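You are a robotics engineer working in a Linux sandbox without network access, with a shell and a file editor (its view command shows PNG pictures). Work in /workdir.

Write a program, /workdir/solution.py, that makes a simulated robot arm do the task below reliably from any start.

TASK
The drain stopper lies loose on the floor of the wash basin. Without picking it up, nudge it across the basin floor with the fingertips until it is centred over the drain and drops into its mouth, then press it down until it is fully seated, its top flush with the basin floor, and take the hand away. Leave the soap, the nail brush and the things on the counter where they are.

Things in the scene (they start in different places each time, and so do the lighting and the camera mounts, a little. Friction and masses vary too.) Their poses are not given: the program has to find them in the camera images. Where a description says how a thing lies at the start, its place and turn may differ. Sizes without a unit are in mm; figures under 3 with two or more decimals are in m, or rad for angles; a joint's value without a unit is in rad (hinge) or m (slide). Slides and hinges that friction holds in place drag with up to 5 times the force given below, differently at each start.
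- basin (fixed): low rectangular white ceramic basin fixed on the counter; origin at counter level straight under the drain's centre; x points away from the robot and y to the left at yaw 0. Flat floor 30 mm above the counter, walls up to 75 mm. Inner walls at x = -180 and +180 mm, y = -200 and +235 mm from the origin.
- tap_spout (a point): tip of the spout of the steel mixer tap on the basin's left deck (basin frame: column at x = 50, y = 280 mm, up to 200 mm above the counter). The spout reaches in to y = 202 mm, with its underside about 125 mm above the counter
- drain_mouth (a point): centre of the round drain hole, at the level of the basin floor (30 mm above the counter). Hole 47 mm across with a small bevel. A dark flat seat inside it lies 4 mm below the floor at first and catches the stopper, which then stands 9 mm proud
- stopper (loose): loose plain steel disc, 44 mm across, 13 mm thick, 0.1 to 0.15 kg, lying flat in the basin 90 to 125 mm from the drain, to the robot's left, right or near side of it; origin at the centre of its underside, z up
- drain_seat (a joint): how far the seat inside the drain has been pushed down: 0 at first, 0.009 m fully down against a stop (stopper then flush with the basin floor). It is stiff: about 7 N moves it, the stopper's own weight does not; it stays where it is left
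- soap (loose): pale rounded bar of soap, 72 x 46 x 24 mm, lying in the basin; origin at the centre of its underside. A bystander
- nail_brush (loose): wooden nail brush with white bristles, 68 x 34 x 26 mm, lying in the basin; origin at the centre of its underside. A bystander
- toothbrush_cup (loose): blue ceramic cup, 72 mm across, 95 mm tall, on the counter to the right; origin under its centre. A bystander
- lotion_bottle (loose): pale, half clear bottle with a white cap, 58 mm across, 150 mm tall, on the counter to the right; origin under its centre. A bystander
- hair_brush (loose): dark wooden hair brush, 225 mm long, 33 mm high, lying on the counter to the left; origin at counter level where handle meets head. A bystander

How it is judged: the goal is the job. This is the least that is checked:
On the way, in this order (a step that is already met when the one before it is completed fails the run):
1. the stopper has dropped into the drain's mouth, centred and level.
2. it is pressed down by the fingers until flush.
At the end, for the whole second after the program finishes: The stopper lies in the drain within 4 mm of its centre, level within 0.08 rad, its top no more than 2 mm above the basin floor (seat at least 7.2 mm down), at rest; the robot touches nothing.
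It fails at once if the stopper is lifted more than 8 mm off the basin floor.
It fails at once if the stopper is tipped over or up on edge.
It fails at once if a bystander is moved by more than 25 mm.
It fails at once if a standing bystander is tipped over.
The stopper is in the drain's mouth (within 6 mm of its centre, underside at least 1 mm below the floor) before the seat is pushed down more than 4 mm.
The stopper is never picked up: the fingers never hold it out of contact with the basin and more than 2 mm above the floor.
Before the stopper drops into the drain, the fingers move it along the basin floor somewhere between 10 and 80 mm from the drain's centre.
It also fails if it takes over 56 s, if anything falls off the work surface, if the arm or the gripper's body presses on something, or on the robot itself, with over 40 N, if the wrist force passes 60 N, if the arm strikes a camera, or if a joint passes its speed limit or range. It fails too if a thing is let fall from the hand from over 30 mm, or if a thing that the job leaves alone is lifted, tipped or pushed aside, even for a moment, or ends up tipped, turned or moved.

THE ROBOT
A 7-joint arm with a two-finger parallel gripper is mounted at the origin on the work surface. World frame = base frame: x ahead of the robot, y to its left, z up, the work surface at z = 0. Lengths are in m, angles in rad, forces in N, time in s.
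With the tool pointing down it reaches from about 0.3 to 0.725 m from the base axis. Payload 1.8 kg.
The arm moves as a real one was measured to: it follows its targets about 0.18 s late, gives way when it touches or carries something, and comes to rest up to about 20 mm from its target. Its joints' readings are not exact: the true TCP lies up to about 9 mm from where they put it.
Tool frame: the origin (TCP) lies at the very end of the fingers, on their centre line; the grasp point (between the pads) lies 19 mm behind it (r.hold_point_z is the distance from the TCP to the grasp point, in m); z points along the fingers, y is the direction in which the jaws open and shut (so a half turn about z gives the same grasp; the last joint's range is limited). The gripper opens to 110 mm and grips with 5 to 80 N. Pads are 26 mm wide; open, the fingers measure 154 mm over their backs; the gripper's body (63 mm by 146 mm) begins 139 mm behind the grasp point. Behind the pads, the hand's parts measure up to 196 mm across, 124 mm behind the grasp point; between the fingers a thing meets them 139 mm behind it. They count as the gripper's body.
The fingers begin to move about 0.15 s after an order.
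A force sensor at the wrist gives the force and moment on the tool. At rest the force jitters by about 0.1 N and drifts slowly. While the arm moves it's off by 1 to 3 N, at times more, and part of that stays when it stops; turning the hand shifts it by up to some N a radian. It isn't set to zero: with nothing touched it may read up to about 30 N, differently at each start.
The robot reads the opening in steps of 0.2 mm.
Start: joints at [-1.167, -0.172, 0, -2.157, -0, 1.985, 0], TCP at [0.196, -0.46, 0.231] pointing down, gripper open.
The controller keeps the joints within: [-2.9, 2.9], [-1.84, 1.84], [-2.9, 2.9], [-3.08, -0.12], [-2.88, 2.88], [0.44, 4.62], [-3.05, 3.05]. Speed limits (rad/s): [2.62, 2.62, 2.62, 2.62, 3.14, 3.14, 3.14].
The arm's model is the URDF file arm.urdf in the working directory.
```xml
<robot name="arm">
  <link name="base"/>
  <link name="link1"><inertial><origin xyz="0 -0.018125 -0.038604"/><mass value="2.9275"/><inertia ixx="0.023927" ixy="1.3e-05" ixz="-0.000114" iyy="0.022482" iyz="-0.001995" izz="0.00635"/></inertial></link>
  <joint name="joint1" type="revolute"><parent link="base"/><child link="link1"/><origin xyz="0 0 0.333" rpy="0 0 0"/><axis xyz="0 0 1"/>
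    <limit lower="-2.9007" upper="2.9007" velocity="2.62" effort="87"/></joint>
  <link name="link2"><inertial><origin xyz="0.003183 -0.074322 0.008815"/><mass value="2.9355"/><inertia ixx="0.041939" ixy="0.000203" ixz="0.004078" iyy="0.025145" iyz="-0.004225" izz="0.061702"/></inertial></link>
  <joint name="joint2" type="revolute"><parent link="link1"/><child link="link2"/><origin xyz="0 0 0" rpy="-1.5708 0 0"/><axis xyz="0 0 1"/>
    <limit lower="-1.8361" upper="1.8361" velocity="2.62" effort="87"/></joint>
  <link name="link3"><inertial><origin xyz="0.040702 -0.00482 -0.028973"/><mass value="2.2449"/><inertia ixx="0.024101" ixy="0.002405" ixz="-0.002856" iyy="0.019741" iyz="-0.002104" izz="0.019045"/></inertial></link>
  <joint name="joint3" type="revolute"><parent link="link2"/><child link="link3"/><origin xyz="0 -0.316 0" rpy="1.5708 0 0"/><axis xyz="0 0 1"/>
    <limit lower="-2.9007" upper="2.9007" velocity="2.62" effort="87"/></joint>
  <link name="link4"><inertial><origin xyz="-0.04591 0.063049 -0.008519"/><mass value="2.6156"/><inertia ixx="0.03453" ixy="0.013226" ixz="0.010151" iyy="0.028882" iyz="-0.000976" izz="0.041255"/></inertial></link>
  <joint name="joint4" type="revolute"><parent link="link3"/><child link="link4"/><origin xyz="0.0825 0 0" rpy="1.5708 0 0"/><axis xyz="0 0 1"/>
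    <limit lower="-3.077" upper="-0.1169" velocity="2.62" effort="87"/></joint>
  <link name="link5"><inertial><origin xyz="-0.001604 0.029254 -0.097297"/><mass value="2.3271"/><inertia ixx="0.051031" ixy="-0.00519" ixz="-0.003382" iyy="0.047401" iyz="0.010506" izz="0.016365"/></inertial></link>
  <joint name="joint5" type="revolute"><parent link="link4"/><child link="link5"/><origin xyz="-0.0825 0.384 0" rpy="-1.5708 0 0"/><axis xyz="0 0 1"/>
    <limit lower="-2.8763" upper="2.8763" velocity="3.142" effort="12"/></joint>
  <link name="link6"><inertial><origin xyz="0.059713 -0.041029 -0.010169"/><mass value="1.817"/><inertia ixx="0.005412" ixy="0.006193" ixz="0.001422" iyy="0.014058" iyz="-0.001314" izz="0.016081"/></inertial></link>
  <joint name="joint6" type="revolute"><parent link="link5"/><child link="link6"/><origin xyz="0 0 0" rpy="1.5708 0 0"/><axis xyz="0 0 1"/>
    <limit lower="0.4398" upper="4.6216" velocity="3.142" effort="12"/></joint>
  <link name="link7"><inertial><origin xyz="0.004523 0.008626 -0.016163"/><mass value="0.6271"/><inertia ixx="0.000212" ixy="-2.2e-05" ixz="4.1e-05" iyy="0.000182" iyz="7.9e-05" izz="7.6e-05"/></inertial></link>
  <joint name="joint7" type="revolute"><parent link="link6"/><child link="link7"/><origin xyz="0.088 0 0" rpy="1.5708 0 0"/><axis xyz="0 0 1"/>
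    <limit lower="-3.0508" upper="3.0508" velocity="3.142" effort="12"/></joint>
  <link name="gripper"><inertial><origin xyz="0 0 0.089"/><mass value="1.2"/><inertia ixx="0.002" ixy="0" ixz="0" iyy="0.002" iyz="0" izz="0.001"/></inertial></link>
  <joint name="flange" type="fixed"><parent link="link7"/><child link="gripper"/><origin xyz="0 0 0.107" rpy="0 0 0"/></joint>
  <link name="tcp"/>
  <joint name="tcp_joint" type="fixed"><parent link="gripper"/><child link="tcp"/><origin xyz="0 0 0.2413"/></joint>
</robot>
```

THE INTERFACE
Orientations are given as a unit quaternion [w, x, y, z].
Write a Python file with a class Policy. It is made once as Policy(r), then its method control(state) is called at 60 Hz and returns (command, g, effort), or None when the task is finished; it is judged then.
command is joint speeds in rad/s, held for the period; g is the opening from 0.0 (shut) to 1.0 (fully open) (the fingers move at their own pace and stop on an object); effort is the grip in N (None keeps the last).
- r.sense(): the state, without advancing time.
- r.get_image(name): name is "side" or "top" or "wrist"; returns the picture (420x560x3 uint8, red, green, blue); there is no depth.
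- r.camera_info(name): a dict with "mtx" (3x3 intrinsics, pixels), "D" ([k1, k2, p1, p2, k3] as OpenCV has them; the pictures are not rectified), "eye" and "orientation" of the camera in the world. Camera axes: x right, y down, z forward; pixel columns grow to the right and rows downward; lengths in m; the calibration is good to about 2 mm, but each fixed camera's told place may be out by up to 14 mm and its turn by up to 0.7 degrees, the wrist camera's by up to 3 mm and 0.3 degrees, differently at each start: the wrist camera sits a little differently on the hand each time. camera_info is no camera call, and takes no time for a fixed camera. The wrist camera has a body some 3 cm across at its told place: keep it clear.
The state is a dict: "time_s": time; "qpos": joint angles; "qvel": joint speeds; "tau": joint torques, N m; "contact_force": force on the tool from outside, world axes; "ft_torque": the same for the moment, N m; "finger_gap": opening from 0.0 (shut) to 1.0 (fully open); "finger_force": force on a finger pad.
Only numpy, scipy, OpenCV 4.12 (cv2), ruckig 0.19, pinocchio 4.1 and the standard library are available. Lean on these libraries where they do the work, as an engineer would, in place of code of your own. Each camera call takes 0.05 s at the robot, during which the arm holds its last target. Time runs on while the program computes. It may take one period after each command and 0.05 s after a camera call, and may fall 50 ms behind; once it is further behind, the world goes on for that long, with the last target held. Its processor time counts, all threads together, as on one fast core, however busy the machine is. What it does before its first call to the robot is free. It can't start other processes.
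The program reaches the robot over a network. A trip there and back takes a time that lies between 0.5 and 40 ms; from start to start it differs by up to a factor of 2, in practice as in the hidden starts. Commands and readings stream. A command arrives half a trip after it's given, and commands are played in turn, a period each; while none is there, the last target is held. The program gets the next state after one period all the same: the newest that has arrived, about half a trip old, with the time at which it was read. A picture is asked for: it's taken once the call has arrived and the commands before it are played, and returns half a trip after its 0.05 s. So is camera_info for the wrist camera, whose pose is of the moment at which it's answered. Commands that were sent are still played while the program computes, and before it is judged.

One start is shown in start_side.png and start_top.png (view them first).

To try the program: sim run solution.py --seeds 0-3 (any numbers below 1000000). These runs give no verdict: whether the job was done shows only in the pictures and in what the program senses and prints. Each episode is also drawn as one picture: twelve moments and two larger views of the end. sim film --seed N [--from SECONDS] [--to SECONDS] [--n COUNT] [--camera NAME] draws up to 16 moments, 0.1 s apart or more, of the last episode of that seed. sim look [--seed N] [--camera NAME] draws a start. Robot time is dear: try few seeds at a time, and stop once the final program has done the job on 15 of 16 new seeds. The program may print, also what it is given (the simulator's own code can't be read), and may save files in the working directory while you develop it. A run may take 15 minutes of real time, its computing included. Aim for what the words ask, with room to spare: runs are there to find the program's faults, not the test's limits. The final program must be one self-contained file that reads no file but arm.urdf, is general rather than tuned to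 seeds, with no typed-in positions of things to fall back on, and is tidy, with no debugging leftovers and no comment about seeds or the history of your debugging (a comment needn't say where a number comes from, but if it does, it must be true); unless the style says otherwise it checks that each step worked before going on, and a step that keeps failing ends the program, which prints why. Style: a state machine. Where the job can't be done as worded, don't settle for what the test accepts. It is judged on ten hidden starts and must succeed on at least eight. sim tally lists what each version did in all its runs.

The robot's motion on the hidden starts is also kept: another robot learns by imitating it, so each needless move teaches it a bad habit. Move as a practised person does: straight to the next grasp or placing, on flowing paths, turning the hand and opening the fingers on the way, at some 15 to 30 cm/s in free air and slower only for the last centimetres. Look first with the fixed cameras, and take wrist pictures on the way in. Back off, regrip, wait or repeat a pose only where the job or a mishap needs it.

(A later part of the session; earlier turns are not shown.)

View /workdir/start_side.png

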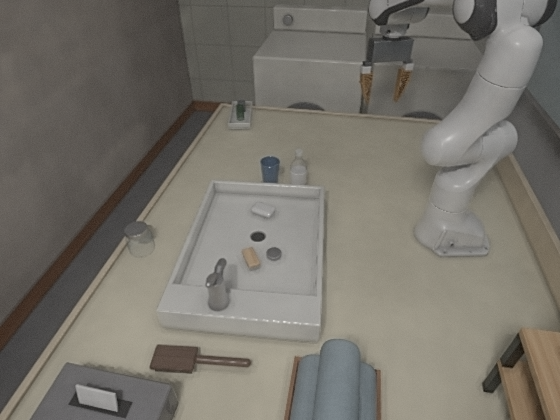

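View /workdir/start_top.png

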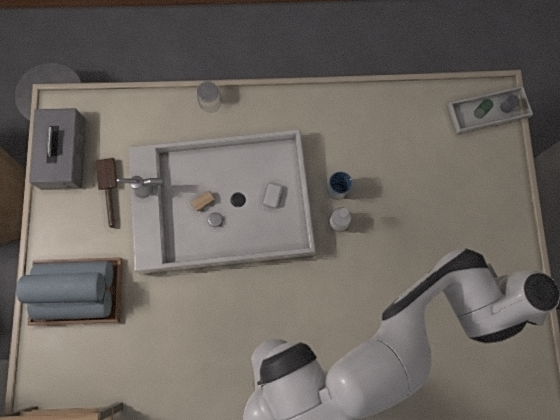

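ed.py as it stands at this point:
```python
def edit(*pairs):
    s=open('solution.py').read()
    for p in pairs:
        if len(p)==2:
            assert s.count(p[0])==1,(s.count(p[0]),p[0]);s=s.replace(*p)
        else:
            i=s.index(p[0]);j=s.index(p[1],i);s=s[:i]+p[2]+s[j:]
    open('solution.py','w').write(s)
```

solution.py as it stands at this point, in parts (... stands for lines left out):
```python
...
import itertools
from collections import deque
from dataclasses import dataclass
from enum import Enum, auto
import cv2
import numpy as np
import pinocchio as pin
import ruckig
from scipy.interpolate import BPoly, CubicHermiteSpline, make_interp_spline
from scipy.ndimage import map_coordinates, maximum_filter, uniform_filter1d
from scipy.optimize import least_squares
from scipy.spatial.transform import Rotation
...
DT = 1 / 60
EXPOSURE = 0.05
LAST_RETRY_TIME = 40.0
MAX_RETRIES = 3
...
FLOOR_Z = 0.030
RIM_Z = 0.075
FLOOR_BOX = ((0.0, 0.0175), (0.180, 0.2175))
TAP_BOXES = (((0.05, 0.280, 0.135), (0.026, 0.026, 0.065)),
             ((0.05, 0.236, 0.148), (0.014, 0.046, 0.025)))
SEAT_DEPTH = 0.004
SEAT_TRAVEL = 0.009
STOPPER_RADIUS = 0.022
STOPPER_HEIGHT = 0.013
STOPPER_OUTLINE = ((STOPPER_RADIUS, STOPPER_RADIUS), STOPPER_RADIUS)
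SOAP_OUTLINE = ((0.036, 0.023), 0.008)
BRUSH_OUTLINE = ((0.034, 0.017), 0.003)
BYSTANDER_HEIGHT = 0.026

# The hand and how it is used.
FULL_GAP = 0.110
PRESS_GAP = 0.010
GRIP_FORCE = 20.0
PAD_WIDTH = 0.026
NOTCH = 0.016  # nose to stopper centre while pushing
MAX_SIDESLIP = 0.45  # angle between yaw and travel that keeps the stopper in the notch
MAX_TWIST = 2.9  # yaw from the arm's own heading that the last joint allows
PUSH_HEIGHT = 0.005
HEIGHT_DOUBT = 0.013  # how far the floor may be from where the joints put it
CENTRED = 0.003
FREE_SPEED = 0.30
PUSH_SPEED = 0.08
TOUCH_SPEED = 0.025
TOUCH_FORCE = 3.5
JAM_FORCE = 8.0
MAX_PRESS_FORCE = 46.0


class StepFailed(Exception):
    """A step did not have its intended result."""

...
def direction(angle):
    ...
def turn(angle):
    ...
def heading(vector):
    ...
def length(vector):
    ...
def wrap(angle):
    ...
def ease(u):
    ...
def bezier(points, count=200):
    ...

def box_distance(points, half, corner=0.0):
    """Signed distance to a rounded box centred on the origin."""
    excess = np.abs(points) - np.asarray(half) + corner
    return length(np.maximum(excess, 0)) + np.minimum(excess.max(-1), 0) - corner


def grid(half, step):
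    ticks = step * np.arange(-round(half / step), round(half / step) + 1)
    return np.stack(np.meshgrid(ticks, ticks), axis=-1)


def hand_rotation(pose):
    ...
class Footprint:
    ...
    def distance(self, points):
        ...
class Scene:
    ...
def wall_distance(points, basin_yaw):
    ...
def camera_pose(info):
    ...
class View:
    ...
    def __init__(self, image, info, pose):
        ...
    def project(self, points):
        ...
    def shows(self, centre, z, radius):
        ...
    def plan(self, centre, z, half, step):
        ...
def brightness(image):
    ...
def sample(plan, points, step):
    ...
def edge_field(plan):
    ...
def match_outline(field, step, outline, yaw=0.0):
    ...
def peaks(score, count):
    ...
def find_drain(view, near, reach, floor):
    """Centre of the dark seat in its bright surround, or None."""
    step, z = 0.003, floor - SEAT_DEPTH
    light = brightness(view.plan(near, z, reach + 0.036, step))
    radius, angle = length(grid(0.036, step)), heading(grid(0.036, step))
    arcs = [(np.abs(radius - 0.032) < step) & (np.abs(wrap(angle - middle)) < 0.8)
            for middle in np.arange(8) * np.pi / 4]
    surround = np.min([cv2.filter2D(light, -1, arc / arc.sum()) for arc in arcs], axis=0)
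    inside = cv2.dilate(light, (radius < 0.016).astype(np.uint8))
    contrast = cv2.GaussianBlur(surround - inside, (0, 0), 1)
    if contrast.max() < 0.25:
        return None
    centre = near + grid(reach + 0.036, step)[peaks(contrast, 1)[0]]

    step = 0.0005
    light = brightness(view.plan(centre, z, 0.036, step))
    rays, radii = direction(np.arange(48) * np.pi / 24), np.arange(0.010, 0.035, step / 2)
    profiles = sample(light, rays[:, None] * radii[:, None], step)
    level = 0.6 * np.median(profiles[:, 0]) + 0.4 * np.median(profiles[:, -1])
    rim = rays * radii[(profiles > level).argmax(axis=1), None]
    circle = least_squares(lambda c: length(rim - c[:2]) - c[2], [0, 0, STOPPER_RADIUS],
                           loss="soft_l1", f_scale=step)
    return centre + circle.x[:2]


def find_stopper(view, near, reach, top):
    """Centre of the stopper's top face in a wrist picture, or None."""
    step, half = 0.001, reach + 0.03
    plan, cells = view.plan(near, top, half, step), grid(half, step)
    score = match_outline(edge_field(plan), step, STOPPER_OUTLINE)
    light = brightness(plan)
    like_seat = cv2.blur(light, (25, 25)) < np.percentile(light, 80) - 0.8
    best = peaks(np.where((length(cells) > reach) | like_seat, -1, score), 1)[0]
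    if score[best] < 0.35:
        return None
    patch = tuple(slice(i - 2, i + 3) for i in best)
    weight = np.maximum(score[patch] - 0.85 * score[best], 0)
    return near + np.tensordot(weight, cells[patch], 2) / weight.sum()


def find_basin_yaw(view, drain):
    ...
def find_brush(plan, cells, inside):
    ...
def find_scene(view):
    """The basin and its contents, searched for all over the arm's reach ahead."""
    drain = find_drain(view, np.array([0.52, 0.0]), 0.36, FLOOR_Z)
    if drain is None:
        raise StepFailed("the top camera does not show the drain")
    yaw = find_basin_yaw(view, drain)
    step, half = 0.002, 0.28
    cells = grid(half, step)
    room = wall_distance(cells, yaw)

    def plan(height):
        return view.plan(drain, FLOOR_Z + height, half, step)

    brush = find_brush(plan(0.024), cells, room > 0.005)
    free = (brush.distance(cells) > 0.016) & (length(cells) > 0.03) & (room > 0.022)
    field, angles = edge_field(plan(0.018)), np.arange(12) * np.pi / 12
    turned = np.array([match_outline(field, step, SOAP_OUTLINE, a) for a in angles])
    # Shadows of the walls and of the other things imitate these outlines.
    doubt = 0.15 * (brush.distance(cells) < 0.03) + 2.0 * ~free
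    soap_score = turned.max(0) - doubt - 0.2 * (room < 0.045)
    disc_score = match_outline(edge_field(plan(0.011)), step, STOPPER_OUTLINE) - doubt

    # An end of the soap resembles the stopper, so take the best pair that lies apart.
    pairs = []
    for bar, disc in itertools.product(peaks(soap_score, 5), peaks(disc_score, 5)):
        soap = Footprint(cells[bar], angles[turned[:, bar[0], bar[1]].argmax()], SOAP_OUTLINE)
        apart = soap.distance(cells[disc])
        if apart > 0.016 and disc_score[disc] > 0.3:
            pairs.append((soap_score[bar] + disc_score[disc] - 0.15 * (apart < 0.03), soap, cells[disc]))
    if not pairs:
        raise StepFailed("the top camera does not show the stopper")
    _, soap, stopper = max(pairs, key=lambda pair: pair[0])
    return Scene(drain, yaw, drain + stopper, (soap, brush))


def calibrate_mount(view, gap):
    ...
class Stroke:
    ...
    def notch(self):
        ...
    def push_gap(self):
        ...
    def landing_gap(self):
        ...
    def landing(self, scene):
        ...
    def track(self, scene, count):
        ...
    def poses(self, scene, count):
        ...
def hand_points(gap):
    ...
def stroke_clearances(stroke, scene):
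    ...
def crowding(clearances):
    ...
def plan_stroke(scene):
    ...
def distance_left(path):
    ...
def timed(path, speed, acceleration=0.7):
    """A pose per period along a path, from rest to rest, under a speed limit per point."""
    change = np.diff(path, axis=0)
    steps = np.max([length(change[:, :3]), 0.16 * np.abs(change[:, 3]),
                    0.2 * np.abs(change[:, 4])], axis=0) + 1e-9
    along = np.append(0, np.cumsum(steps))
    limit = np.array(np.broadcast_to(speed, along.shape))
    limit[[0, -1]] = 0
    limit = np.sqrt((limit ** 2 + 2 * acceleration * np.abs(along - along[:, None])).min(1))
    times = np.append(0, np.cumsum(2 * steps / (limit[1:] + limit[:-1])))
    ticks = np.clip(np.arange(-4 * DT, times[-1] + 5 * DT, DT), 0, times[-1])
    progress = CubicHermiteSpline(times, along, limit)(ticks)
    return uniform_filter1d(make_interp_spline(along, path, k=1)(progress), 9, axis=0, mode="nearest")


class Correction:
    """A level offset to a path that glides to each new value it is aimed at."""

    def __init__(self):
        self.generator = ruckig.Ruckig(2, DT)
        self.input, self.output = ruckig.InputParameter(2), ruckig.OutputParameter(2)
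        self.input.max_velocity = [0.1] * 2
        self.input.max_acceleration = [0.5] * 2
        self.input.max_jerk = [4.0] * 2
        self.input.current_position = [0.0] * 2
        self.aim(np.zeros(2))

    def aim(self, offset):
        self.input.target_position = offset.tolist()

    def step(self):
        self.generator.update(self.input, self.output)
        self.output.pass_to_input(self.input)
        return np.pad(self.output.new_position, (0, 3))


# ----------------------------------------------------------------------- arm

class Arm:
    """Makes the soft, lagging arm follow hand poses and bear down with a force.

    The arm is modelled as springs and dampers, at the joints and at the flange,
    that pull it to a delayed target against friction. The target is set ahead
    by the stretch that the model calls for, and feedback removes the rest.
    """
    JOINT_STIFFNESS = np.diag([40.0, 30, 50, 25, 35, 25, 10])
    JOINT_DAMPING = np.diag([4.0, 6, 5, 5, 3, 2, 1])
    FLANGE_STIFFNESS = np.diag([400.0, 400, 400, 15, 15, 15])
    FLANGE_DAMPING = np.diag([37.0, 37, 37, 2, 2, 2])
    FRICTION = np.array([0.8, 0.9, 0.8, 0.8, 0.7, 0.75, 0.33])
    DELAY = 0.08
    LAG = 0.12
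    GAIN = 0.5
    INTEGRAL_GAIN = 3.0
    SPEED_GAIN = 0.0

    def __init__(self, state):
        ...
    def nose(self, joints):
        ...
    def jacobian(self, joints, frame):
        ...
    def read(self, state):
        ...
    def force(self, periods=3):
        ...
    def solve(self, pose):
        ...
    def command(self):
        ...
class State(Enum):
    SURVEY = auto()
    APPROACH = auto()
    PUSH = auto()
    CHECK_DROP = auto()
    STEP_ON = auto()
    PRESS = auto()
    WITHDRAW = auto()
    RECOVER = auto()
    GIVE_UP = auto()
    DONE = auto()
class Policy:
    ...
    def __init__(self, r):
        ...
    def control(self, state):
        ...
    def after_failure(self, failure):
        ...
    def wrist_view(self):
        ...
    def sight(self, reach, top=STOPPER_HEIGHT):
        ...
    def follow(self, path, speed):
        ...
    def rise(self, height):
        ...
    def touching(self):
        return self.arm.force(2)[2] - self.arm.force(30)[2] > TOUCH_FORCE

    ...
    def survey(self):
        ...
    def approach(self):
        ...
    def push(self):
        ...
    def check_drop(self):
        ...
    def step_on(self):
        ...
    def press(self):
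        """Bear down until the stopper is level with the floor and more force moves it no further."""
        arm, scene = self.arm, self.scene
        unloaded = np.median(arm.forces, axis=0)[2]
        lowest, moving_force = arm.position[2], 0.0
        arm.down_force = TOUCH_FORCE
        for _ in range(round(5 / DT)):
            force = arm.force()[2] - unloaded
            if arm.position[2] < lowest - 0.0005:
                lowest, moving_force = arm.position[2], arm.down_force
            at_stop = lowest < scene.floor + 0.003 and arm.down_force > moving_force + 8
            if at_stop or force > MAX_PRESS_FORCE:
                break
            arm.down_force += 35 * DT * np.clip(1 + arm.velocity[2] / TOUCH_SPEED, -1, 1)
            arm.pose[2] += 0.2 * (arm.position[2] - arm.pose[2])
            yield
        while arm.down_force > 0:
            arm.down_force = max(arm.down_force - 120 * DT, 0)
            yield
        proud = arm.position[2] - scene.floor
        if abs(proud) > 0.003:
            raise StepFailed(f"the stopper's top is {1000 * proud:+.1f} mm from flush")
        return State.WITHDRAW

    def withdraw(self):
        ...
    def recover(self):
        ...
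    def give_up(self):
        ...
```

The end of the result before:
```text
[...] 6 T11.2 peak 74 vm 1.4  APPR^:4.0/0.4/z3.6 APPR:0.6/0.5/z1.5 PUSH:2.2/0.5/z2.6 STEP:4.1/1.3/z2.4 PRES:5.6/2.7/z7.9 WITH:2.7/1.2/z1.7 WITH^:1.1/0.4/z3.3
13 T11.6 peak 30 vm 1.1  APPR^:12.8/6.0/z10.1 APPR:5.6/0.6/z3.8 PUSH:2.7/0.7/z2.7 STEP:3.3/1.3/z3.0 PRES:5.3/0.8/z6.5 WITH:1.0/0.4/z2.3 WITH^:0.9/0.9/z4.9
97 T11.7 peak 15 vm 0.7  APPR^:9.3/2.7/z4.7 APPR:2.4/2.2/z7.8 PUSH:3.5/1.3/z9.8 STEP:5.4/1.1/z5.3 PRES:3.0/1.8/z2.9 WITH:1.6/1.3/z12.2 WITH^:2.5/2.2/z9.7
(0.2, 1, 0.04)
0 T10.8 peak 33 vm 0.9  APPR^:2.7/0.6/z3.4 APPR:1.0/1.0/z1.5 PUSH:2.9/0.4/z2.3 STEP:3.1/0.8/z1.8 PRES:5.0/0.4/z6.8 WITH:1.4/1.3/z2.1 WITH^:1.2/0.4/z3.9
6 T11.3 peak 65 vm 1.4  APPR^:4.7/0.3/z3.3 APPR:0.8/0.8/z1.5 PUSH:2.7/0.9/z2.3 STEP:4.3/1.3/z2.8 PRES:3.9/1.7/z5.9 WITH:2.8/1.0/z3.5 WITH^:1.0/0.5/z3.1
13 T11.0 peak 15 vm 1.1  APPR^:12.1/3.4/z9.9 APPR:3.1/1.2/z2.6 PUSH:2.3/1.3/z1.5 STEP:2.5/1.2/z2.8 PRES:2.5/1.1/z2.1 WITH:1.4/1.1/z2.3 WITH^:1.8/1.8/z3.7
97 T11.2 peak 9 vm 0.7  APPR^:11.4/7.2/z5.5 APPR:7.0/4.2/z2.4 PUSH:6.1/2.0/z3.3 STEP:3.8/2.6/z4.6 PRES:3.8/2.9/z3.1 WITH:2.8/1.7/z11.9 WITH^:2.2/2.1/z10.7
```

```bash
cd /workdir; python3 - <<'E'
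from ed import edit
edit(("    GAIN = 0.5\n    INTEGRAL_GAIN = 3.0\n    SPEED_GAIN = 0.0\n","    GAIN = 0.4\n    INTEGRAL_GAIN = 2.5\n    SPEED_GAIN = 0.08\n"))
E
cat > wrap.txt <<'E'


import pickle as _p, copy as _c
_P=Policy
class Policy(_P):
    def __init__(s,r):
        s.L=[];s.V=[];s.S=[];super().__init__(r)
    def wrist_view(s):
        s.v=super().wrist_view();return s.v
    def sight(s,reach,top=STOPPER_HEIGHT):
        o=super().sight(reach,top);v=s.v
        s.V.append(dict(im=v.image,lens=v.lens,pose=v.pose.homogeneous,st=s.state.name,t=s.arm.state['time_s'],out=o,exp=(s.scene.stopper,s.scene.drain),floor=s.scene.floor,top=top,reach=reach,nose=(v.pose*s.mount.inverse()).homogeneous))
        return o
    def control(s,st):
        o=super().control(st);a=s.arm
        s.L.append(dict(a.state,st=s.state.name,pose=a.pose.copy(),pos=a.position,exp=a.expected.copy(),c=a.target.copy(),df=a.down_force,vel=a.velocity))
        if o is None:
            for v in s.V:v['im']=v['im'].astype(np.uint8)
            n='d/run_%d.pkl'%(abs(s.L[0]['contact_force']).sum()*1e4);print(s.stroke,(stroke_clearances(s.stroke,s.scene)*0).size,n);_p.dump((s.L,s.V),open(n,'wb'))
        return o
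E
cat > show.py <<'E'
from solution import *
import pickle,sys,re
np.set_printoptions(precision=1,suppress=True,linewidth=200)
names=re.findall(r'd/run_\d+.pkl',open('last.txt').read());every=int(sys.argv[1]);rows=[]
for n in names:
    L,V=pickle.load(open(n,'rb'));a=Arm(L[0]);fl=V[-1]['floor'];print(n,'floor %.1f'%(fl*1e3));row=[]
    for l in (L[::every] if every else []):
        if l['pos'][2]<.1 and (len(sys.argv)<3 or l['st'] in sys.argv[2]):print('%.2f'%l['time_s'],l['st'][:5],(l['pos']-[0,0,fl])*1e3,'e',(l['pos']-a.nose(l['exp']).translation)*1e3,'F',l['contact_force']-L[0]['contact_force'],'%.1f g%.1f ff%.1f v%.0f'%(l['df'],l['finger_gap']*110,l['finger_force'],1e3*length(l['vel'])))
    P=[l for l in L if l['st']=='PRESS']
    if P:print('  press z0 %.1f zmin %.1f zend %.1f Fmax %.1f dur %.1f'%((P[0]['pos'][2]-fl)*1e3,(min(l['pos'][2] for l in P)-fl)*1e3,(P[-1]['pos'][2]-fl)*1e3,max(l['contact_force'][2] for l in P)-L[-1]['contact_force'][2],len(P)/60))
    D=V[-1]['exp'][1]
    for v in V:
        s,d=v['out'];N=v['nose'];T=turn(heading(N[:2,0]));f=lambda p,o:None if p is None else (p-o)@T*1e3
        print('  %.2f'%v['t'],v['st'][:5],'h%.0f'%((N[2,3]-fl)*1e3),'stop-exp',f(s,v['exp'][0]),'stop-nose',f(s,N[:2,3]),'stop-D',f(s,D),'drain-D',f(d,D))
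        w=View(v['im'],dict(mtx=v['lens'][0],D=v['lens'][1]),pin.SE3(v['pose']));c=w.project(np.r_[v['exp'][0] if s is None else s,v['floor']+v['top']]).astype(int)-[50,55]
        im=cv2.warpAffine(v['im'],np.float32([[3,0,-3*c[0]],[0,3,-3*c[1]]]),(300,300),flags=cv2.INTER_CUBIC)
        for p,z,r,col in((s,v['floor']+v['top'],.022,(255,0,0)),(D if d is None else d,v['floor'],.0265,(0,255,0))):
            if p is not None:
                for u in w.project(np.c_[p+r*direction(np.arange(12)*np.pi/6),np.full(12,z)]):cv2.circle(im,tuple(np.rint((u-c)*3).astype(int).tolist()),1,col,-1)
        row.append(im)
    rows.append(np.hstack((row+[row[0]*0]*6)[:6]))
cv2.imwrite('m.png',np.vstack(rows)[...,::-1])
E
cat > go.sh <<'E'
cat solution.py wrap.txt > dev.py; sim run dev.py --seeds $1 | tee last.txt | tee -a all.txt
E
sh go.sh 4; python3 show.py 4
```

View /workdir/m.png

```text
seed 4: ran (12.84 s, 0.2 s of it while the program computed)
  peaks (forces smoothed over 0.04 s; joint_speed as a share of its limit): {'wrist_N': 21.07, 'joint_speed': 0.44}
  printed:
    CHECK_DROP failed: the stopper has not dropped into the drain. Trying again.
    The stopper is seated.
    Stroke(first_yaw=np.float64(1.3927033885636986), last_yaw=np.float64(1.3927033885636986), lean=np.float64(0.0), bow=np.float64(0.0), standoff=np.float64(0.026)) 4 d/run_214727.pkl
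seed 4 drawn, picture: /workdir/pics/film_4_4.png
1 run
d/run_214727.pkl floor 33.4
2.93 APPRO [ 590.6 -146.    59.3] e [2.  0.6 0.5] F [2.1 1.3 0.7] 0.0 g30.2 ff0.0 v151
3.00 APPRO [ 589.8 -146.4   50.2] e [ 1.1  0.3 -1.6] F [ 1.9  1.1 -1.6] 0.0 g30.2 ff0.0 v123
3.07 APPRO [ 588.7 -145.7   43.2] e [-0.   0.3 -2.3] F [ 1.6  0.  -1.4] 0.0 g30.2 ff0.0 v91
3.13 APPRO [ 589.1 -144.9   37.9] e [-0.   0.2 -0.9] F [1.5 1.9 0.9] 0.0 g30.2 ff0.0 v76
3.20 APPRO [ 590.  -144.2   33.1] e [0.6 0.4 0.7] F [3.4 1.  0.5] 0.0 g30.2 ff0.0 v75
3.27 APPRO [ 590.  -144.2   27.8] e [0.6 0.4 1.2] F [2.8 0.4 0.1] 0.0 g30.2 ff0.0 v83
3.33 APPRO [ 589.7 -144.1   22.4] e [0.3 0.5 0.7] F [2.8 0.4 0.4] 0.0 g30.2 ff0.0 v81
3.40 APPRO [ 589.5 -144.1   17.4] e [ 0.1  0.6 -0.3] F [2.8 1.  0.1] 0.0 g30.2 ff0.0 v68
3.47 APPRO [ 589.4 -144.1   13.4] e [ 0.1  0.6 -0.9] F [ 2.4  0.3 -1. ] 0.0 g30.2 ff0.0 v53
3.53 APPRO [ 589.5 -144.1   10.4] e [ 0.2  0.6 -1.1] F [ 2.   1.1 -0.1] 0.0 g30.2 ff0.0 v38
3.60 APPRO [ 589.8 -144.2    8.2] e [ 0.5  0.5 -0.9] F [2.5 1.5 0.1] 0.0 g30.2 ff0.0 v30
3.67 APPRO [ 590.  -144.2    6.4] e [ 0.6  0.4 -0.7] F [ 1.7  0.8 -0.4] 0.0 g30.2 ff0.0 v22
3.73 APPRO [ 590.1 -144.2    4.9] e [ 0.7  0.4 -0.5] F [2.3 0.6 0.6] 0.0 g30.2 ff0.0 v22
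3.80 APPRO [ 590.1 -144.3    3.3] e [ 0.7  0.4 -0.4] F [1.9 0.7 0.3] 0.0 g30.2 ff0.0 v23
3.87 APPRO [ 590.1 -144.3    1.8] e [ 0.8  0.4 -0.3] F [1.7 0.9 0.1] 0.0 g30.2 ff0.0 v24
3.93 APPRO [ 590.2 -144.3    0.2] e [ 0.8  0.4 -0.3] F [1.1 1.1 3.7] 0.0 g30.2 ff2.4 v18
4.00 PUSH [ 590.3 -144.3    0.1] e [1.  0.4 1.3] F [-0.1  1.2  5.2] 0.0 g30.2 ff2.3 v2
4.07 PUSH [ 590.4 -144.4    0.3] e [1.1 0.3 2. ] F [0.3 1.4 2.4] 0.0 g30.2 ff1.3 v14
4.13 PUSH [ 590.5 -144.4    0.5] e [1.2 0.2 1.3] F [1.1 0.8 1.4] 0.0 g30.2 ff0.8 v1
4.20 PUSH [ 590.3 -144.3    0.8] e [ 0.8 -0.4 -0.3] F [ 2.   0.2 -0.1] 0.0 g30.2 ff0.1 v11
4.27 PUSH [ 589.9 -143.7    1.6] e [ 0.2 -1.4 -1.5] F [ 1.7 -0.  -0.8] 0.0 g30.2 ff0.0 v20
4.33 PUSH [ 589.9 -142.1    2.4] e [-0.3 -2.1 -2. ] F [ 1.9  0.1 -0.4] 0.0 g30.2 ff0.0 v37
4.40 PUSH [ 590.7 -139.5    2.9] e [ 0.  -2.1 -1.9] F [1.7 0.1 0.2] 0.0 g30.2 ff0.0 v48
4.47 PUSH [ 591.6 -136.4    3.2] e [ 0.4 -1.6 -1.9] F [ 1.6  0.8 -0.2] 0.0 g30.2 ff0.0 v48
4.53 PUSH [ 592.2 -133.3    3.1] e [ 0.6 -1.2 -1.9] F [ 2.3  0.9 -0.5] 0.0 g30.2 ff0.1 v42
4.60 PUSH [ 592.4 -130.5    2.9] e [ 0.4 -1.1 -2.1] F [ 1.8  0.5 -0.4] 0.0 g30.2 ff0.1 v41
4.67 PUSH [ 592.6 -127.8    3. ] e [ 0.2 -1.5 -2. ] F [ 2.2  0.5 -0.4] 0.0 g30.2 ff0.1 v44
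4.73 PUSH [ 593.1 -124.7    3.3] e [ 0.1 -1.9 -1.7] F [ 2.6 -0.7  0. ] 0.0 g30.2 ff0.1 v55
4.80 PUSH [ 593.5 -120.7    3.5] e [-0.1 -2.  -1.5] F [ 2.4 -0.8  0.9] 0.0 g30.2 ff0.1 v69
4.87 PUSH [ 594.1 -115.7    3.7] e [-0.4 -1.8 -1.3] F [2.6 1.3 1.2] 0.0 g30.2 ff0.1 v81
4.93 PUSH [ 594.7 -110.1    3.8] e [-0.5 -1.4 -1.2] F [ 1.2  0.5 -0.5] 0.0 g30.2 ff0.1 v89
5.00 PUSH [ 595.6 -104.3    3.9] e [-0.5 -0.9 -1.1] F [ 1.8  1.  -0.3] 0.0 g30.2 ff0.1 v86
5.07 PUSH [596.6 -98.8   4. ] e [-0.3 -0.7 -1. ] F [ 1.5  1.7 -1.1] 0.0 g30.2 ff0.1 v83
5.13 PUSH [597.6 -93.5   4.1] e [-0.2 -0.6 -0.9] F [ 2.1  1.5 -0.4] 0.0 g30.2 ff0.1 v79
5.25 PUSH [599.1 -84.4   4.1] e [-0.1 -0.7 -0.9] F [ 2.7  0.1 -0.9] 0.0 g30.2 ff0.1 v81
5.32 PUSH [599.9 -79.3   4.1] e [ 0.   0.1 -0.9] F [2.2 0.8 0.1] 0.0 g30.2 ff0.1 v71
5.38 PUSH [600.6 -75.1   4.1] e [-0.3  0.5 -0.9] F [ 1.   0.8 -0.5] 0.0 g30.2 ff0.1 v61
5.45 PUSH [601.5 -71.6   4.4] e [-1.  -0.1 -0.6] F [ 1.2  0.3 -1.2] 0.0 g30.2 ff0.1 v53
5.52 PUSH [603.1 -68.4   5.2] e [-0.9 -0.9  0.2] F [ 2.1  0.5 -1. ] 0.0 g30.2 ff0.1 v56
5.58 PUSH [604.3 -64.9   5.8] e [-0.3 -1.2  0.8] F [2.4 0.9 0.3] 0.0 g30.2 ff0.1 v57
5.65 PUSH [604.9 -61.    5.9] e [-0.3 -0.9  0.9] F [ 2.   0.9 -0.4] 0.0 g30.2 ff0.1 v61
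5.72 PUSH [605.3 -57.1   5.9] e [-0.3 -0.3  0.9] F [ 2.2 -0.   0.9] 0.0 g30.2 ff0.1 v57
5.78 PUSH [605.7 -53.6   5.9] e [-0.4  0.2  0.9] F [1.7 0.3 0.5] 0.0 g30.2 ff0.1 v47
5.85 PUSH [606.1 -50.6   5.9] e [-0.5  0.4  0.9] F [ 1.3  0.2 -0.4] 0.0 g30.2 ff0.1 v40
5.92 PUSH [606.4 -48.    5.9] e [-0.7  0.3  0.9] F [ 1.4  0.  -0.4] 0.0 g30.2 ff0.1 v39
5.98 PUSH [606.6 -45.7   5.9] e [-0.8  0.2  0.9] F [ 1.9 -0.2 -0.3] 0.0 g30.2 ff0.1 v33
6.05 PUSH [606.9 -43.6   6. ] e [-0.8  0.2  1. ] F [ 2.3  0.6 -0.7] 0.0 g30.2 ff0.2 v31
6.12 PUSH [607.3 -41.6   6.2] e [-0.7  0.2  1.2] F [ 1.7  0.2 -0.6] 0.0 g30.2 ff0.2 v30
6.18 PUSH [607.7 -39.7   6.3] e [-0.6  0.2  1.3] F [ 1.7  0.4 -0.1] 0.0 g30.2 ff0.1 v28
6.25 PUSH [608.2 -37.9   6.5] e [-0.5  0.3  1.5] F [1.6 0.5 0.5] 0.0 g30.2 ff0.1 v27
6.32 PUSH [608.6 -36.3   6.7] e [-0.3  0.3  1.7] F [1.5 0.1 0.3] 0.0 g30.2 ff0.1 v26
6.38 PUSH [608.9 -34.6   6.6] e [-0.2  0.3  1.6] F [ 2.2 -0.1  0.1] 0.0 g30.2 ff0.1 v26
6.45 PUSH [609.3 -33.    6.3] e [-0.1  0.3  1.3] F [ 1.6  0.1 -0.3] 0.0 g30.2 ff0.1 v22
6.52 PUSH [609.6 -31.4   5.9] e [-0.1  0.3  0.9] F [2.  0.8 0. ] 0.0 g30.2 ff0.0 v23
6.58 PUSH [609.8 -30.2   5.6] e [0.  0.6 0.6] F [1.6 1.1 0. ] 0.0 g30.2 ff0.0 v14
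6.71 RECOV [609.8 -29.8   5.5] e [0.  0.9 0.5] F [1.8 0.2 0.2] 0.0 g30.2 ff0.0 v3
6.78 RECOV [609.8 -29.8   5.5] e [0.  0.9 0.4] F [1.9 0.3 0.1] 0.0 g30.2 ff0.0 v3
6.84 RECOV [609.7 -29.7   5.7] e [-0.1  0.9 -0.2] F [ 2.1  0.8 -0.3] 0.0 g30.2 ff0.0 v12
6.91 RECOV [609.3 -29.7   7.1] e [-0.5  1.  -1.9] F [ 2.3  1.1 -1.3] 0.0 g30.2 ff0.0 v40
6.97 RECOV [610.  -29.8  11.7] e [ 0.2  0.9 -3.5] F [ 3.2  0.1 -1.6] 0.0 g30.2 ff0.0 v98
7.04 RECOV [611.3 -29.9  20.2] e [ 1.5  0.8 -4.4] F [ 2.3  0.5 -1.7] 0.0 g30.2 ff0.0 v159
7.11 RECOV [611.8 -29.9  32.5] e [ 2.   0.8 -4.7] F [ 1.6  0.9 -3.1] 0.0 g30.2 ff0.0 v211
7.17 RECOV [611.6 -29.9  48.4] e [ 1.8  0.8 -4.5] F [ 1.4  0.  -1.4] 0.0 g30.2 ff0.0 v265
8.62 STEP_ [610.1 -23.9  61.6] e [-0.7 -0.7  0. ] F [ 1.3 -0.4 -0.7] 0.0 g10.0 ff0.0 v127
8.69 STEP_ [610.7 -21.   54.1] e [-0.5 -0.5  0.1] F [ 2.5  0.7 -0.7] 0.0 g10.0 ff0.0 v118
8.76 STEP_ [611.3 -18.1  47.1] e [-0.4 -0.5  0.1] F [ 2.2  1.3 -0.9] 0.0 g10.0 ff0.0 v108
8.82 STEP_ [611.8 -15.1  40.8] e [-0.3 -0.5  0.1] F [ 2.1  1.1 -0.3] 0.0 g10.0 ff0.0 v102
8.89 STEP_ [612.3 -11.9  34.9] e [-0.2 -0.4  0. ] F [2.5 1.4 0.3] 0.0 g10.0 ff0.0 v98
8.96 STEP_ [612.9  -8.5  29.7] e [-0.1 -0.2 -0.1] F [3.2 1.1 0.1] 0.0 g10.0 ff0.0 v89
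9.03 STEP_ [613.6  -5.4  25.1] e [ 0.1  0.1 -0.2] F [ 1.9  1.  -0.4] 0.0 g10.0 ff0.0 v77
9.09 STEP_ [614.2  -2.8  21.2] e [ 0.3  0.5 -0.3] F [1.9 0.5 0.9] 0.0 g10.0 ff0.0 v62
9.16 STEP_ [614.6  -1.1  18.1] e [ 0.5  0.7 -0.3] F [1.9 1.1 0.6] 0.0 g10.0 ff0.0 v47
9.22 STEP_ [614.8  -0.4  15.5] e [ 0.7  0.8 -0.3] F [2.5 0.6 0.2] 0.0 g10.0 ff0.0 v38
9.29 STEP_ [614.9  -0.4  13.3] e [ 0.7  0.6 -0.2] F [ 2.3  0.1 -0.1] 0.0 g10.0 ff0.0 v29
9.36 STEP_ [614.9  -0.4  11.4] e [ 0.7  0.6 -0.3] F [2.  0.5 0.5] 0.0 g10.0 ff0.0 v25
9.43 STEP_ [614.8  -0.4   9.8] e [ 0.6  0.6 -0.2] F [1.8 1.3 0.2] 0.0 g10.0 ff0.0 v22
9.49 PRESS [615.   -0.4   9. ] e [0.7 0.6 0.7] F [-0.3  0.8  6.3] 4.7 g10.0 ff3.1 v7
9.56 PRESS [615.3  -0.4   9.2] e [1.1 0.6 1.9] F [0.8 0.5 4.6] 6.9 g10.0 ff2.4 v2
9.62 PRESS [615.2  -0.4   9.3] e [1.  0.7 0.9] F [2.8 0.5 3.2] 8.9 g10.0 ff1.2 v15
9.69 PRESS [614.9  -0.4   8.9] e [ 0.7  0.7 -0.1] F [3.  0.4 6.9] 10.9 g10.0 ff3.1 v2
9.76 PRESS [614.8  -0.4   8.7] e [ 0.6  0.7 -0.3] F [3.2 0.4 8.4] 13.1 g10.0 ff4.1 v2
9.82 PRESS [614.7  -0.4   8.6] e [ 0.5  0.7 -0.3] F [ 3.4  0.3 10. ] 15.3 g10.0 ff4.9 v2
9.89 PRESS [614.6  -0.4   8.2] e [ 0.3  0.7 -0.6] F [ 3.9  0.  11.2] 17.1 g10.0 ff5.2 v9
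9.96 PRESS [614.2  -0.4   7.1] e [ 0.   0.7 -1.5] F [ 4.  -0.2 11.4] 17.8 g10.0 ff5.3 v25
10.03 PRESS [614.1  -0.3   5. ] e [-0.1  0.7 -3.1] F [ 3.3  0.1 11.7] 17.0 g10.0 ff5.5 v41
10.09 PRESS [614.2  -0.3   1.8] e [-0.   0.7 -5.2] F [ 2.9  0.7 11. ] 14.8 g10.0 ff5.6 v54
10.16 PRESS [614.4  -0.3  -1.5] e [ 0.2  0.7 -6.5] F [-0.2  0.9 26.9] 13.3 g10.0 ff15.4 v18
10.22 PRESS [614.6  -0.3  -0.8] e [ 0.4  0.7 -2.9] F [ 0.4  1.4 13.8] 15.6 g10.0 ff6.1 v9
10.29 PRESS [614.6  -0.3  -0.9] e [ 0.4  0.7 -0.9] F [ 0.6  0.9 15.2] 17.6 g10.0 ff7.3 v1
10.36 PRESS [614.4  -0.4  -1. ] e [ 0.2  0.7 -0.4] F [ 1.5  0.9 15.9] 19.9 g10.0 ff7.9 v2
10.43 PRESS [614.3  -0.4  -1. ] e [ 0.1  0.7 -0.2] F [ 2.1  0.9 16.8] 19.6 g10.0 ff8.3 v1
10.49 PRESS [614.2  -0.3  -1.2] e [-0.1  0.7 -0.2] F [ 2.9  0.7 18. ] 11.6 g10.0 ff8.9 v2
10.56 PRESS [614.2  -0.3  -1.1] e [-0.   0.7 -0.2] F [ 3.   0.8 17.1] 3.6 g10.0 ff8.7 v3
10.62 WITHD [614.6  -0.4  -0.5] e [0.4 0.7 0.4] F [1.6 0.8 9.7] 0.0 g10.0 ff4.8 v9
10.69 WITHD [614.9  -0.4   0.2] e [0.7 0.7 1.1] F [1.1 0.7 3.4] 0.0 g10.0 ff1.6 v11
10.76 WITHD [615.1  -0.4   0.5] e [0.8 0.7 1.1] F [1.3 0.7 0.4] 0.0 g10.0 ff0.3 v2
10.82 WITHD [615.3  -0.4   1.3] e [1.1 0.7 0.1] F [ 2.   0.4 -1.2] 0.0 g10.0 ff0.0 v22
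10.89 WITHD [614.9  -0.4   4.2] e [ 0.7  0.7 -1.6] F [ 1.2  0.9 -1.6] 0.0 g10.0 ff0.0 v68
10.96 WITHD [614.4  -0.3  10.8] e [ 0.2  0.7 -2.9] F [ 2.7  0.4 -1.5] 0.0 g10.0 ff0.0 v130
11.03 WITHD [614.5  -0.4  21.4] e [ 0.3  0.7 -3.2] F [ 1.9  1.7 -0.5] 0.0 g10.0 ff0.0 v190
11.09 WITHD [614.9  -0.4  35.8] e [ 0.7  0.7 -2.9] F [ 2.1  0.9 -0.3] 0.0 g10.0 ff0.0 v238
11.16 WITHD [614.8  -0.4  52.2] e [ 0.7  0.6 -1.6] F [1.8 0.  1.1] 0.0 g10.0 ff0.0 v252
  press z0 9.0 zmin -1.5 zend -0.8 Fmax 27.2 dur 1.1
  2.37 APPRO h160 stop-exp [ -7.2 -22. ] stop-nose [ 43.2 -33.7] stop-D [-107.   -11.8] drain-D [-2.3  1.4]
  2.92 APPRO h70 stop-exp [ 1.8 -0.5] stop-nose [25.2 -0.5] stop-D [-105.8    1.5] drain-D [-0.2  2.1]
  5.23 PUSH h4 stop-exp [ 1.2 -0.3] stop-nose [17.2 -0.3] stop-D [-58.8   0.6] drain-D [0. 0.]
  6.66 CHECK h6 stop-exp [1.9 2.2] stop-nose [17.8  2.2] stop-D [2.5 2.3] drain-D None
  7.74 RECOV h142 stop-exp [-0.6 -0.4] stop-nose [17.2  0.8] stop-D [1.9 1.9] drain-D None
  11.54 WITHD h93 stop-exp [-0.4 -4.5] stop-nose [-12.8  -4.9] stop-D [ 1.6 -2.6] drain-D None
```

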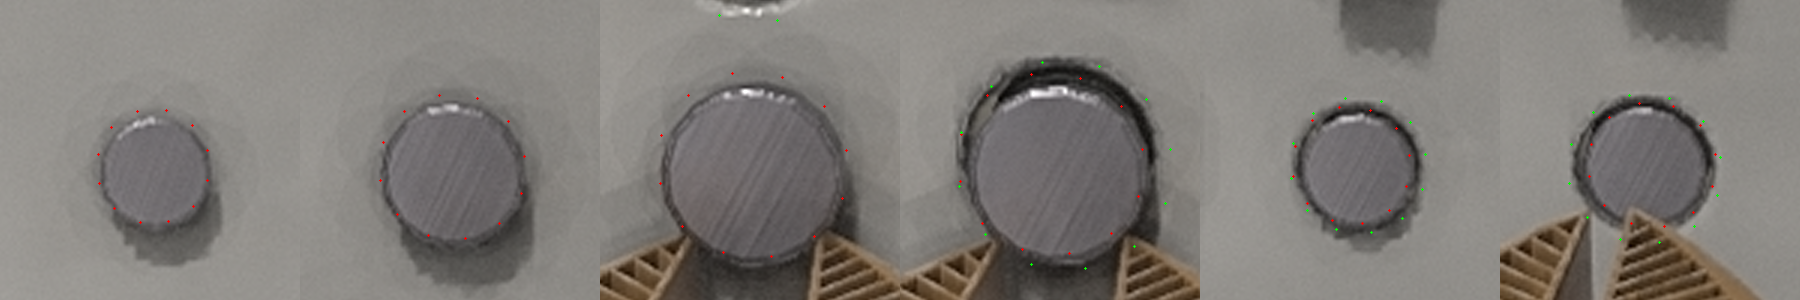

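```bash
cd /workdir; python3 - <<'E'
from ed import edit
edit(('''    score = match_outline(edge_field(plan), step, STOPPER_OUTLINE)
''','''    field = edge_field(plan)
    # The plain face inside the chamfer tells the stopper's rim from the drain's around it.
    rim, chamfer, face = (match_outline(field, step, circle(STOPPER_RADIUS - inset))
                          for inset in (0, 0.0015, 0.004))
    score = 0.3 * rim + 0.7 * chamfer - 0.7 * face
'''),
("STOPPER_OUTLINE = ((STOPPER_RADIUS, STOPPER_RADIUS), STOPPER_RADIUS)\n",""),
("step, STOPPER_OUTLINE) - doubt","step, circle(STOPPER_RADIUS)) - doubt"),
("def grid(half","def circle(radius):\n    return (radius, radius), radius\n\n\ndef grid(half"),
("if score[best] < 0.35:","if score[best] < 0.28:"),
("    level = 0.6 *","def find_stopper",'''    off_seat = np.abs(profiles - np.median(profiles[:, 0])) > 0.25
    rim = rays * radii[off_seat.argmax(axis=1), None]
    fit = least_squares(lambda c: length(rim - c[:2]) - c[2], [0, 0, STOPPER_RADIUS],
                        loss="soft_l1", f_scale=step / 2)
    return centre + fit.x[:2]


'''),
("        return self.arm.force(2)[2] - self.arm.force(30)[2] > TOUCH_FORCE","""        arm = self.arm
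        return arm.state["finger_force"] > PAD_TOUCH_FORCE or arm.force(2)[2] - arm.force(30)[2] > JAM_FORCE"""),
("TOUCH_FORCE = 3.5\n","PAD_TOUCH_FORCE = 1.0\n"),
("        lowest, moving_force = arm.position[2], 0.0\n","        while arm.down_force > 0:",'''        sliding_force, stalled = 0.0, 0
        arm.down_force = 5.0
        for _ in range(round(5 / DT)):
            force, proud = arm.force()[2] - unloaded, arm.position[2] - scene.floor
            if proud > 0.003:
                sliding_force = force
            stalled = stalled + 1 if abs(arm.velocity[2]) < 0.008 else 0
            if force > MAX_PRESS_FORCE or (stalled > 5 and force > sliding_force + 5):
                break
            arm.down_force += 40 * DT * np.clip(1 + arm.velocity[2] / TOUCH_SPEED, -1, 1)
            arm.pose[2] += np.clip(arm.position[2] - arm.pose[2], -0.015 * DT, 0)
            yield
'''),
("        if abs(proud) > 0.003:","        if not -0.006 < proud < 0.002:"),
("CENTRED = 0.003\n","CENTRED = 0.0035\n"))
E
python3 - <<'E'
s=open('/workdir/show.py').read()
s=s.replace("s,d=v['out'];","s,d=v['out'];w=View(v['im'],dict(mtx=v['lens'][0],D=v['lens'][1]),pin.SE3(v['pose']))\n        if os.getenv('RE'):s=find_stopper(w,v['exp'][0],v['reach'],v['floor']+v['top']);d=d if d is None else find_drain(w,v['exp'][1],v['reach'],v['floor'])\n        ").replace("sys,re","sys,re,os")
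open('/workdir/show.py','w').write(s)
E
RE=1 python3 show.py 0
```

View /workdir/m.png

```text
d/run_214727.pkl floor 33.4
  press z0 9.0 zmin -1.5 zend -0.8 Fmax 27.2 dur 1.1
  2.37 APPRO h160 stop-exp [ -7.2 -22.3] stop-nose [ 43.2 -34. ] stop-D [-107.1  -12.1] drain-D [-2.9  0.9]
  2.92 APPRO h70 stop-exp [ 1.6 -0.6] stop-nose [25.  -0.6] stop-D [-106.     1.4] drain-D [-0.6  2. ]
  5.23 PUSH h4 stop-exp [ 1.1 -0.7] stop-nose [17.1 -0.7] stop-D [-58.9   0.1] drain-D [0.6 1.5]
  6.66 CHECK h6 stop-exp [0.9 0.8] stop-nose [16.9  0.8] stop-D [1.6 1. ] drain-D None
  7.74 RECOV h142 stop-exp [-0.8  0.5] stop-nose [17.   1.7] stop-D [1.7 2.8] drain-D None
  11.54 WITHD h93 stop-exp [-3.1 -2.9] stop-nose [-15.5  -3.4] stop-D [-1.1 -1.1] drain-D None
```

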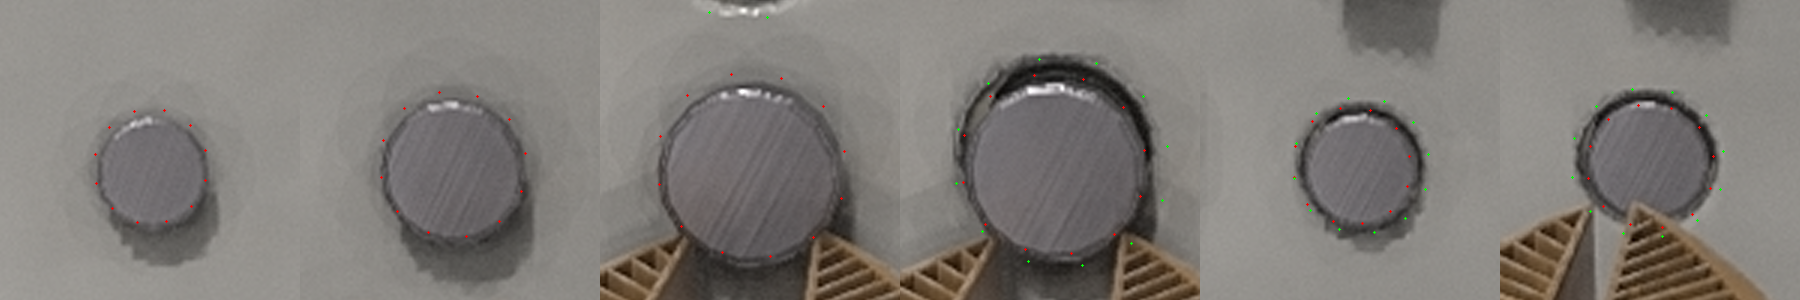

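```bash
cd /workdir; cat > plans.py <<'E'
from solution import *
import pickle,sys,glob,os
rows=[]
for n in sorted(glob.glob('d/run_*'),key=os.path.getmtime)[-int(sys.argv[1]):]:
    L,V=pickle.load(open(n,'rb'));row=[]
    for v in V:
        w=View(v['im'],dict(mtx=v['lens'][0],D=v['lens'][1]),pin.SE3(v['pose']));z=v['floor']+v['top']
        s=find_stopper(w,v['exp'][0],v['reach'],z);it=[(s,z,v['exp'][0])]
        if v['st']=='PUSH':it.append((find_drain(w,v['exp'][1],v['reach'],v['floor']),v['floor']-.004,v['exp'][1]))
        for c,z,e in it:
            im=np.ascontiguousarray(w.plan(e if c is None else c,z,.035,.00025)).astype(np.uint8)
            if c is not None:
                for u in 140+88*direction(np.arange(12)*np.pi/6):cv2.circle(im,tuple(np.rint(u).astype(int).tolist()),2,(255,0,0),-1)
            row.append(im)
    rows.append(np.hstack((row+[row[0]*0]*7)[:7]))
cv2.imwrite('m.png',np.vstack(rows)[...,::-1])
E
python3 plans.py 1
```

View /workdir/m.png

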